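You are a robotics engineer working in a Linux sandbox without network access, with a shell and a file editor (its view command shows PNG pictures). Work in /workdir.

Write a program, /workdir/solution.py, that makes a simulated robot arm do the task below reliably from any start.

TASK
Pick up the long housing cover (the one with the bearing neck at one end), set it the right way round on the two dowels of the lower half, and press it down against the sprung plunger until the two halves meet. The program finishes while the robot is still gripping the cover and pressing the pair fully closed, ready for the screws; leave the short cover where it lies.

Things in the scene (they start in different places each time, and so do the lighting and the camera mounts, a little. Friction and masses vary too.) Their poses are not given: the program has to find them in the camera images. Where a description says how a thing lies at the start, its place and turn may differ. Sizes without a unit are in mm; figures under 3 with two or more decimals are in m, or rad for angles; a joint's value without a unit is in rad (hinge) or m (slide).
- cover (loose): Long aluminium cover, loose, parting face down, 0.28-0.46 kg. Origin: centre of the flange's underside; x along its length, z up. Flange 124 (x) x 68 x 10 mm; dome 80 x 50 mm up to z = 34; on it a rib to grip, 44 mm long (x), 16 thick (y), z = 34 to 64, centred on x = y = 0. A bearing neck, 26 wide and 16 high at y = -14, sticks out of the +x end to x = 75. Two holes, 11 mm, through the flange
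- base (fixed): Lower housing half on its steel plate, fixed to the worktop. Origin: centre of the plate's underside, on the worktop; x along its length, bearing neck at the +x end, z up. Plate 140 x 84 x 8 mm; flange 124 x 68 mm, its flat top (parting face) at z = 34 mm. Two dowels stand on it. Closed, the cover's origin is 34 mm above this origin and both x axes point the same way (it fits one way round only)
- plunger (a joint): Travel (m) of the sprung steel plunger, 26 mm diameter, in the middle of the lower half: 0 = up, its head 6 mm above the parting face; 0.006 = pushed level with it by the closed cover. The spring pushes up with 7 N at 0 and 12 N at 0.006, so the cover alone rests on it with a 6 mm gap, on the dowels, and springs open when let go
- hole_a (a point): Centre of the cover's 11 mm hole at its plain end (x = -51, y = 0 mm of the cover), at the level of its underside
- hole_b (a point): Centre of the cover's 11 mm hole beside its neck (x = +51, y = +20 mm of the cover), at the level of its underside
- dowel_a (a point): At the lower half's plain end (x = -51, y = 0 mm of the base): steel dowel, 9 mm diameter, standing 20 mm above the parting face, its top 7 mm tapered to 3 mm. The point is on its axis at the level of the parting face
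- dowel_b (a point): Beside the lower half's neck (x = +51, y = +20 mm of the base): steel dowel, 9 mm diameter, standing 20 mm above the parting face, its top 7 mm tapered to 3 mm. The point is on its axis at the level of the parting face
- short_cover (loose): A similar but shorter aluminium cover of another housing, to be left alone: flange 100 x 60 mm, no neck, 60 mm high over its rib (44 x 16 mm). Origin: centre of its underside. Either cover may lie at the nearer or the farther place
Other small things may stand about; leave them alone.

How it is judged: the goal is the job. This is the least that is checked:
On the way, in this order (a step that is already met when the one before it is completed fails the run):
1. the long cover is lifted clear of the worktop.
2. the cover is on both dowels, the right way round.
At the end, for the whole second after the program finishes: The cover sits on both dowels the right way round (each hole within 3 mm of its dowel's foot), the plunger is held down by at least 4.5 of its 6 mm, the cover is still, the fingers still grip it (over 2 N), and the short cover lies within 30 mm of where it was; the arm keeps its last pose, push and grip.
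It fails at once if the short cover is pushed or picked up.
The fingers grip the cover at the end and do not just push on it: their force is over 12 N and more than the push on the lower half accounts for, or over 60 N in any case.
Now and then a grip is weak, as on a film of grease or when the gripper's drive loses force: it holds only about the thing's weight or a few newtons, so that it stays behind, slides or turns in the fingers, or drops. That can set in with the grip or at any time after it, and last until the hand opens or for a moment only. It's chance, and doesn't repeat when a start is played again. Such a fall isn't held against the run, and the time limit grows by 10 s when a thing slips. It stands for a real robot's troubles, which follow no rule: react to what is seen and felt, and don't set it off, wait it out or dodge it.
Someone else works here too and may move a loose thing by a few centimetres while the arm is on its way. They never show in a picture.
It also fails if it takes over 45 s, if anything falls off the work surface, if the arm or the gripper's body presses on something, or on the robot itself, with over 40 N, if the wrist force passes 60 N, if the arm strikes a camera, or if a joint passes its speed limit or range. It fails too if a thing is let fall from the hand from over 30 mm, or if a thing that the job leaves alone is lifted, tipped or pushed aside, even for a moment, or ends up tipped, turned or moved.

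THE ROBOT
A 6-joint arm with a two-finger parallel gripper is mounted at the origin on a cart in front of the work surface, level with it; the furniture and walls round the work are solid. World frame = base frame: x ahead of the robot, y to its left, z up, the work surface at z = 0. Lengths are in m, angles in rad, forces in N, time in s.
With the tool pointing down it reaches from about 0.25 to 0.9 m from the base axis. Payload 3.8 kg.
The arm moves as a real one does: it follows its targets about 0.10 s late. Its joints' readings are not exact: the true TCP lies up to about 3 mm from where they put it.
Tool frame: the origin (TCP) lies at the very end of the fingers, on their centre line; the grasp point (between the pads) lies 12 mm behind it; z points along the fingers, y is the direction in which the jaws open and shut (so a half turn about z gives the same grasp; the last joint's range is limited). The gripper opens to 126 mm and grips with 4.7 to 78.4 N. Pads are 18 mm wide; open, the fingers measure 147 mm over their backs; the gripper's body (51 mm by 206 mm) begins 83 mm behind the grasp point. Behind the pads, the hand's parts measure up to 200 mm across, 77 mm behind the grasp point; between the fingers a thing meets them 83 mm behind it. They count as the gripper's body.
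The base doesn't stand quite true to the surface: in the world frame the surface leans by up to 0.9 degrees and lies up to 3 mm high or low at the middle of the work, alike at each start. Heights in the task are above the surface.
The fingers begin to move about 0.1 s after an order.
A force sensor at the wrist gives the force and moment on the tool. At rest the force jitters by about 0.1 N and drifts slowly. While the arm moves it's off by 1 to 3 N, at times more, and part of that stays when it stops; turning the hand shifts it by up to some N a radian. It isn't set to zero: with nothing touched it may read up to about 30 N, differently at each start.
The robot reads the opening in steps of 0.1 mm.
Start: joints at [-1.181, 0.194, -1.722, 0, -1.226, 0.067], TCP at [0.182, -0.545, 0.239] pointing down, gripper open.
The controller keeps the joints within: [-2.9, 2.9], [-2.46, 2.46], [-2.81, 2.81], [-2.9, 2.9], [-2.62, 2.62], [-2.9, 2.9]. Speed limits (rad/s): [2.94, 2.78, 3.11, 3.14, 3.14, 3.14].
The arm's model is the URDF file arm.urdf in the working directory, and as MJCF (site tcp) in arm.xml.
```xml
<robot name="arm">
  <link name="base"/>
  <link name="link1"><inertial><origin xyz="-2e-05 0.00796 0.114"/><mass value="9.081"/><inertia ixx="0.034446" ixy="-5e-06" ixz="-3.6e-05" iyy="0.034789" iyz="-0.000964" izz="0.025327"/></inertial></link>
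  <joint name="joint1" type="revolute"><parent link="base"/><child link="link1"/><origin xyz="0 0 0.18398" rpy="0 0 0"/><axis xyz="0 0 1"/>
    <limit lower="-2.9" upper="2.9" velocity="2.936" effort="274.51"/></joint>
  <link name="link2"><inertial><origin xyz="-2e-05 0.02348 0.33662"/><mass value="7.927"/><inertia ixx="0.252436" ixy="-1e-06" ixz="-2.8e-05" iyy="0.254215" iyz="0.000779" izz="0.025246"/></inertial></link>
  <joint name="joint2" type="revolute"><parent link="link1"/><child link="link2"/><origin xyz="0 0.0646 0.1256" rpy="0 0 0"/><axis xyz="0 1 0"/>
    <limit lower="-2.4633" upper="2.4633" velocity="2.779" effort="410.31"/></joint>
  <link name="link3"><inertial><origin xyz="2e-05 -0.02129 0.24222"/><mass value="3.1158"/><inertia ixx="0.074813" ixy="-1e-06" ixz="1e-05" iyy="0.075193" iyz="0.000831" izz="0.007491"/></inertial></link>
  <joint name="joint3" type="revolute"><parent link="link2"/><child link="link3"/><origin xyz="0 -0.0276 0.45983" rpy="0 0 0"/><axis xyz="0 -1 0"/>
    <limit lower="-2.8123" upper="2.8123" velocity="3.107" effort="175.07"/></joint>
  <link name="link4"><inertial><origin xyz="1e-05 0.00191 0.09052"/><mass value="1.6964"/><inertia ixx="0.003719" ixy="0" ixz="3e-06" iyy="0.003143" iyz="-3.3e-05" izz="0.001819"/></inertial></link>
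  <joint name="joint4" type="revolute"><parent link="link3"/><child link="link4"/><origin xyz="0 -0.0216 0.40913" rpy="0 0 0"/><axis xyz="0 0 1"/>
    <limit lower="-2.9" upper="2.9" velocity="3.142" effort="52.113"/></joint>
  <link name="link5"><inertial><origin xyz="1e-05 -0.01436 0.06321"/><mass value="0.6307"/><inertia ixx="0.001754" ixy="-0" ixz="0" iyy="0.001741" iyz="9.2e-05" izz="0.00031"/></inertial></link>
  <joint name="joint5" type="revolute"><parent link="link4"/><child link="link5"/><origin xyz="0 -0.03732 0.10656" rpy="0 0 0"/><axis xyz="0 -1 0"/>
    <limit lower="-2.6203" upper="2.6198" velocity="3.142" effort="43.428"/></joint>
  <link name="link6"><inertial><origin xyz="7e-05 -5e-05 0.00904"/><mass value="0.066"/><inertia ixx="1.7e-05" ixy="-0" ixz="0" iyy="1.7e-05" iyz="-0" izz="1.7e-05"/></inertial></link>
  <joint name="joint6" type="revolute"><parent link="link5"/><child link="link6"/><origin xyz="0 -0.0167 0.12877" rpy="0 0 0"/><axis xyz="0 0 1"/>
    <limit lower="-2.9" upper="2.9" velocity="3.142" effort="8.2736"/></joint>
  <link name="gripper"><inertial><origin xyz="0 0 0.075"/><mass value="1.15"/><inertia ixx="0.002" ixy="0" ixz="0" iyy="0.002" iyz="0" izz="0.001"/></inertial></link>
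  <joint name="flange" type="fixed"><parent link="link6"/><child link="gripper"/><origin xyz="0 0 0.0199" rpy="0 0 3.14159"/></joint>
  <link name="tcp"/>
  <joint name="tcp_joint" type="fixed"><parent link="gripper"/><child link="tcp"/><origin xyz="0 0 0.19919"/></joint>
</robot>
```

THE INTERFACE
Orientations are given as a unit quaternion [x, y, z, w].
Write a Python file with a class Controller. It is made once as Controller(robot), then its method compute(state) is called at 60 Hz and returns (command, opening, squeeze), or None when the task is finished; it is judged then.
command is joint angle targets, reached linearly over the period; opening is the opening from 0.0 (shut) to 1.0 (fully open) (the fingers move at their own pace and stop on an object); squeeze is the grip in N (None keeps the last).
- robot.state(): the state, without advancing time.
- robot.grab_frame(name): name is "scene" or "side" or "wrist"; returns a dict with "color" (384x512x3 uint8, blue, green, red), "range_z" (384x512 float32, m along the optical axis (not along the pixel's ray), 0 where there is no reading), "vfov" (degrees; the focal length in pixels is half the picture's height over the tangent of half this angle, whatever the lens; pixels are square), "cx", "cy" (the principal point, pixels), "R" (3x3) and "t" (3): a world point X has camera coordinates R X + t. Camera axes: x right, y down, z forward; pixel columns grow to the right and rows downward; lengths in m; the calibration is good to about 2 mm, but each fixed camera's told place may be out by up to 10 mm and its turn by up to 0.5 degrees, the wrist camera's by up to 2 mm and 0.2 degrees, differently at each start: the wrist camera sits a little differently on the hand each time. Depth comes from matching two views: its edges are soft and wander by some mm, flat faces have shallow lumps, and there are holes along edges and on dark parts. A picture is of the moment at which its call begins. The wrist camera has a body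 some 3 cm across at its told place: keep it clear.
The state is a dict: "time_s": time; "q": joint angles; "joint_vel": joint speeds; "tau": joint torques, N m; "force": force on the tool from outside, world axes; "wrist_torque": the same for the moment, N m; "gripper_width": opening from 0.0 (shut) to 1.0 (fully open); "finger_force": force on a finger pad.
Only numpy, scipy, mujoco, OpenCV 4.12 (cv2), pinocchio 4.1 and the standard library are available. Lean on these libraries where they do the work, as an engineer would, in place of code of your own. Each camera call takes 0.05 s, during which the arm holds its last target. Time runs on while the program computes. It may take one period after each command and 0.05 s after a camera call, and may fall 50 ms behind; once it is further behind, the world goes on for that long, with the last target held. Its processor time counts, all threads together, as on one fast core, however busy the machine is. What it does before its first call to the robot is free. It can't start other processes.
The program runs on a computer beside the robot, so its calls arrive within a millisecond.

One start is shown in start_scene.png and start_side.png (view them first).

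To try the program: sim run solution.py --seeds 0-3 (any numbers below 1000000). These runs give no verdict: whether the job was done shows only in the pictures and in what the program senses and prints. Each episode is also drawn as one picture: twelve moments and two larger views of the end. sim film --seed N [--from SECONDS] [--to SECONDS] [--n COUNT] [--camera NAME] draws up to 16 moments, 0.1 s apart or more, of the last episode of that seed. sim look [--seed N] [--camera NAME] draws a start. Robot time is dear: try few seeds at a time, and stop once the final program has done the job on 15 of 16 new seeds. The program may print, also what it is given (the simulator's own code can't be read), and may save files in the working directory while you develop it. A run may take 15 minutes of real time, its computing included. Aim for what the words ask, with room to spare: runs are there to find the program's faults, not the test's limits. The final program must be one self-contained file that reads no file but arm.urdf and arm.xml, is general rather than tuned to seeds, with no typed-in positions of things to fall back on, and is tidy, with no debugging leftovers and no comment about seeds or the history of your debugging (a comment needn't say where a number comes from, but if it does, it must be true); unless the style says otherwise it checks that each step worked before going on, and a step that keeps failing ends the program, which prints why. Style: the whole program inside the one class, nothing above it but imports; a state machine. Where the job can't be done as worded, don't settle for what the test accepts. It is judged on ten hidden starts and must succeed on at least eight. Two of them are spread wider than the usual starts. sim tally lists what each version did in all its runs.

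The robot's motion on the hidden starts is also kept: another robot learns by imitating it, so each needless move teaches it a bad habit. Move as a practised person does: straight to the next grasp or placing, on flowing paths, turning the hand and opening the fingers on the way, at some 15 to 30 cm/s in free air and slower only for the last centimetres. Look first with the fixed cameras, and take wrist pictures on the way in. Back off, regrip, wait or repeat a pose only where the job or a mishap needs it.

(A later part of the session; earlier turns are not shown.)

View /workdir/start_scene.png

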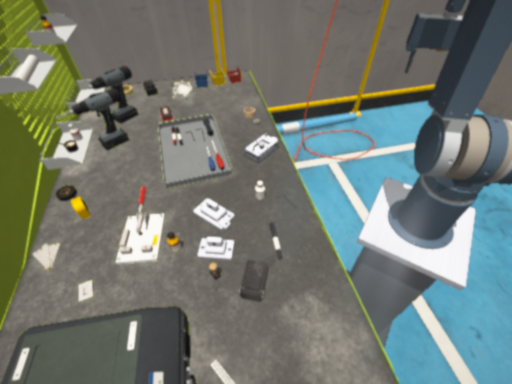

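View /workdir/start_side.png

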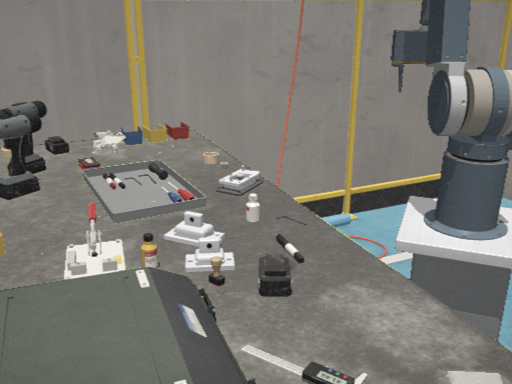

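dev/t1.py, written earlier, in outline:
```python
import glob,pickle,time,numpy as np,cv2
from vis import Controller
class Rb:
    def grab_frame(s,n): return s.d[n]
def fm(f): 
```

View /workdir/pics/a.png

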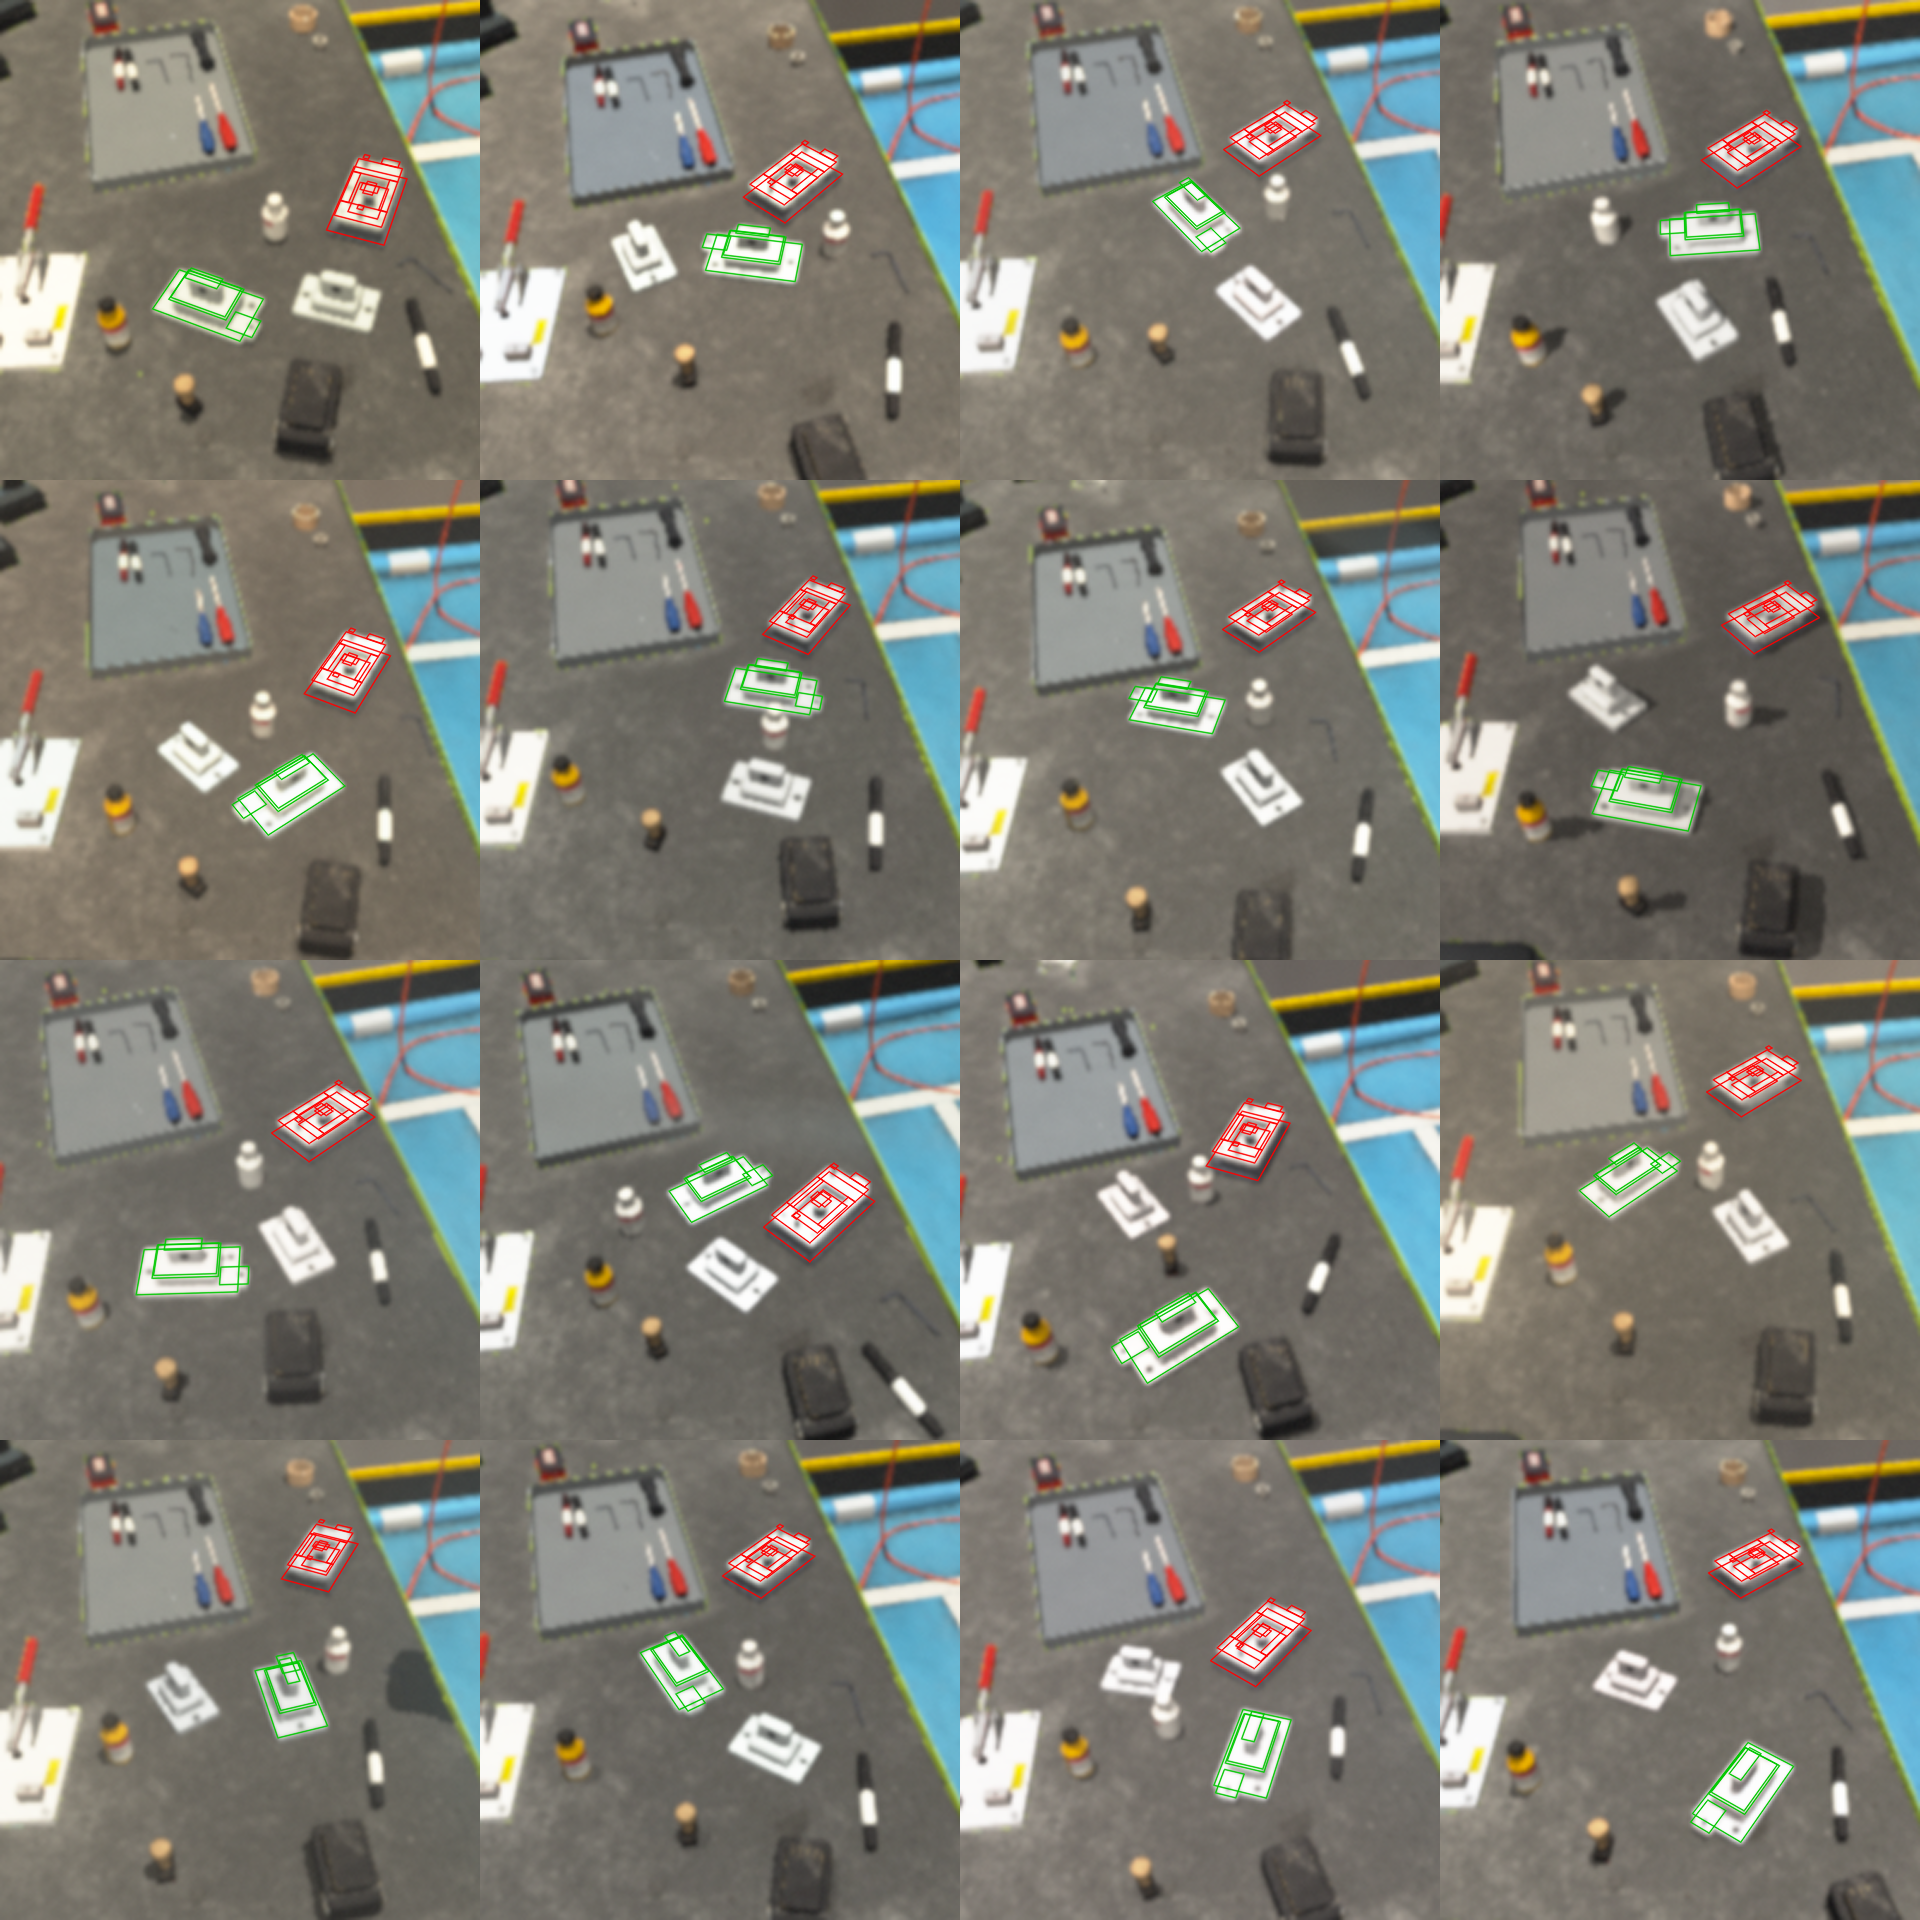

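```bash
cd /workdir/dev; cat > t2.py <<'E'
from t1 import *
fr,log=pickle.load(open('/workdir/data/s0.pkl','rb'))
r.d={'wrist':fr[1][0]};c.sensed=fr[1][1];c.picture('wrist');print(c.mount[:3]*1e3)
ims=[]
for i,(f,st) in enumerate(fr):
    r.d={'wrist':f};t=time.process_time();v=c.picture('wrist');t1=time.process_time()
    part,xy,yaw=('base',[.5098,.0509],-106.6) if i<8 else ('cover',[.5226,.3707],-147.9)
    p=c.lying(v.plane,np.array(xy)+.005,np.radians(yaw+3))
    a=c.fit(v,part,p);t2=time.process_time();b=c.fit(v,part,a.pose,tilt=True);fl=c.fit(v,part,a.pose@c.HALF_TURN)
    t3=time.process_time();s=c.search(v,part,np.array(xy)+.03,.07,1)[0];t4=time.process_time()
    print(i,fm(a),fm(b),np.degrees(b.pose[:2,2]),'flip',fm(fl)[-18:],s[:2,3]*1e3,'%.0f'%np.degrees(np.arctan2(s[1,0],s[0,0])),np.array([t1-t,t2-t1,t4-t3])*1e3,'dq',(c.forward(st['q'])[:3,3]-v.hand[:3,3])*1e3)
    if i in(1,7,8,11):
        im=cv2.resize(f['color'][40:300,30:330] if i==8 else f['color'][40:300,100:400],None,fx=3,fy=3,interpolation=cv2.INTER_CUBIC);draw(im,v,part,a.pose,(0,0,255),3,(30 if i==8 else 100,40));ims.append(im)
print(fm(c.fit(v,'cover',c.lying(v.plane,np.array([.429,.265]),-.56))),fm(c.fit(v,'short',c.lying(v.plane,np.array([.429,.265]),-.56))))
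cv2.imwrite('/workdir/pics/a.png',np.vstack([np.hstack(ims[:2]),np.hstack(ims[2:])]))
E
python t2.py
```

View /workdir/pics/a.png

```text
[[   0.2 -963.7 -266.8   79.6]
 [1000.     0.     0.7   11.4]
 [  -0.7 -266.8  963.7 -178. ]]
0 ( 517.0   56.2   2.7 -106.5) s0.98 a0.96 g93.2 ( 517.0   56.2   2.7 -106.5) s0.98 a0.96 g93.2 [-0.6 -0.6] flip  s0.98 a0.88 g83.3 [514.8  55.9] -105 [ 3.9 30.1 40.3] dq [-0.  0. -0.]
1 ( 516.1   55.7   2.6 -106.7) s0.99 a0.97 g91.0 ( 516.1   55.7   2.6 -106.7) s0.99 a0.97 g91.1 [-0.5 -0.7] flip  s0.99 a0.90 g81.8 [514.8  55.9] -105 [ 6.  33.7 39.1] dq [ 0. -0.  0.]
2 ( 516.3   55.1   2.7 -106.7) s0.98 a0.97 g89.9 ( 516.3   55.1   2.6 -106.7) s0.98 a0.97 g89.9 [-0.5 -0.6] flip  s0.98 a0.90 g80.3 [514.8  55.9] -105 [ 5.5 44.3 47.4] dq [-0.  0. -0.]
3 ( 516.4   55.1   2.7 -106.6) s0.98 a0.97 g89.3 ( 516.5   55.1   2.7 -106.6) s0.98 a0.97 g89.3 [-0.5 -0.6] flip  s0.99 a0.89 g79.4 [514.8  55.9] -105 [ 7.5 64.6 45.9] dq [-0.  0. -0.]
4 ( 516.7   53.6   2.7 -106.4) s0.99 a0.97 g89.1 ( 516.6   53.6   2.7 -106.4) s0.99 a0.97 g89.2 [-0.2 -0.6] flip  s0.99 a0.90 g79.5 [514.8  55.9] -105 [ 7.3 64.2 42.8] dq [-0. -0. -0.]
5 ( 517.0   53.3   2.6 -106.7) s0.98 a0.97 g87.8 ( 516.9   53.4   2.6 -106.7) s0.99 a0.97 g87.7 [-0.3 -0.5] flip  s0.99 a0.90 g78.2 [514.8  55.9] -105 [ 5.1 41.5 37.4] dq [-0. -0. -0.]
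6 ( 517.1   53.0   2.7 -106.6) s0.97 a0.95 g84.4 ( 517.1   53.1   2.7 -106.6) s0.97 a0.95 g84.4 [-0.4 -0.5] flip  s0.97 a0.89 g75.6 [514.8  55.9] -105 [ 5.4 51.  37.3] dq [-0.  0. -0.]
7 ( 517.1   53.1   2.7 -106.6) s0.96 a0.95 g82.5 ( 517.1   53.1   2.7 -106.6) s0.96 a0.95 g82.4 [-0.4 -0.5] flip  s0.97 a0.89 g73.5 [514.8  55.9] -105 [ 5.  52.6 38.2] dq [-0. -0. -0.]
8 ( 529.6  371.5   4.7 -147.9) s0.99 a0.96 g66.0 ( 529.6  371.5   4.7 -148.0) s0.99 a0.96 g66.1 [-0.5 -0.5] flip  s0.99 a0.83 g53.7 [527.6 370.7] -150 [ 6.  26.4 37.9] dq [-0.  0. -0.]
9 ( 529.4  371.6   4.7 -148.2) s0.99 a0.96 g65.8 ( 529.4  371.6   4.7 -148.2) s0.99 a0.96 g65.8 [-0.3 -0.7] flip  s0.99 a0.84 g53.3 [527.6 370.7] -150 [ 5.1 20.4 36.6] dq [-0.  0. -0.]
10 ( 529.6  371.5   4.8 -148.4) s0.99 a0.95 g62.9 ( 529.6  371.5   4.7 -148.4) s0.99 a0.95 g62.9 [-0.4 -0.6] flip  s0.99 a0.83 g51.1 [527.6 370.7] -150 [ 5.  26.  38.4] dq [-0.  0. -0.]
11 ( 529.6  371.3   4.9 -148.2) s0.99 a0.95 g62.2 ( 529.6  371.3   4.9 -148.2) s0.99 a0.95 g62.3 [-0.4 -0.7] flip  s0.99 a0.83 g50.5 [527.6 370.7] -150 [ 5.5 32.3 38.1] dq [-0.  0. -0.]
12 ( 530.2  371.3   4.6 -148.5) s0.69 a0.97 g50.2 ( 530.1  371.4   4.6 -148.5) s0.70 a0.97 g50.2 [-0.2 -0.7] flip  s0.60 a0.90 g43.8 [527.6 370.7] -150 [ 6.4 40.4 37.8] dq [-0.  0. -0.]
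13 ( 530.1  371.4   4.5 -148.4) s0.53 a0.96 g38.8 ( 530.1  371.3   4.4 -148.5) s0.52 a0.96 g38.7 [-0.3 -0.2] flip  s0.44 a0.85 g32.1 [527.6 370.7] -150 [ 6.1 26.2 40. ] dq [-0.  0. -0.]
( 433.9  268.8  -4.7  -32.4) s0.98 a0.53 g10.5 ( 434.7  268.6   2.8  -32.2) s0.99 a0.93 g41.8
```

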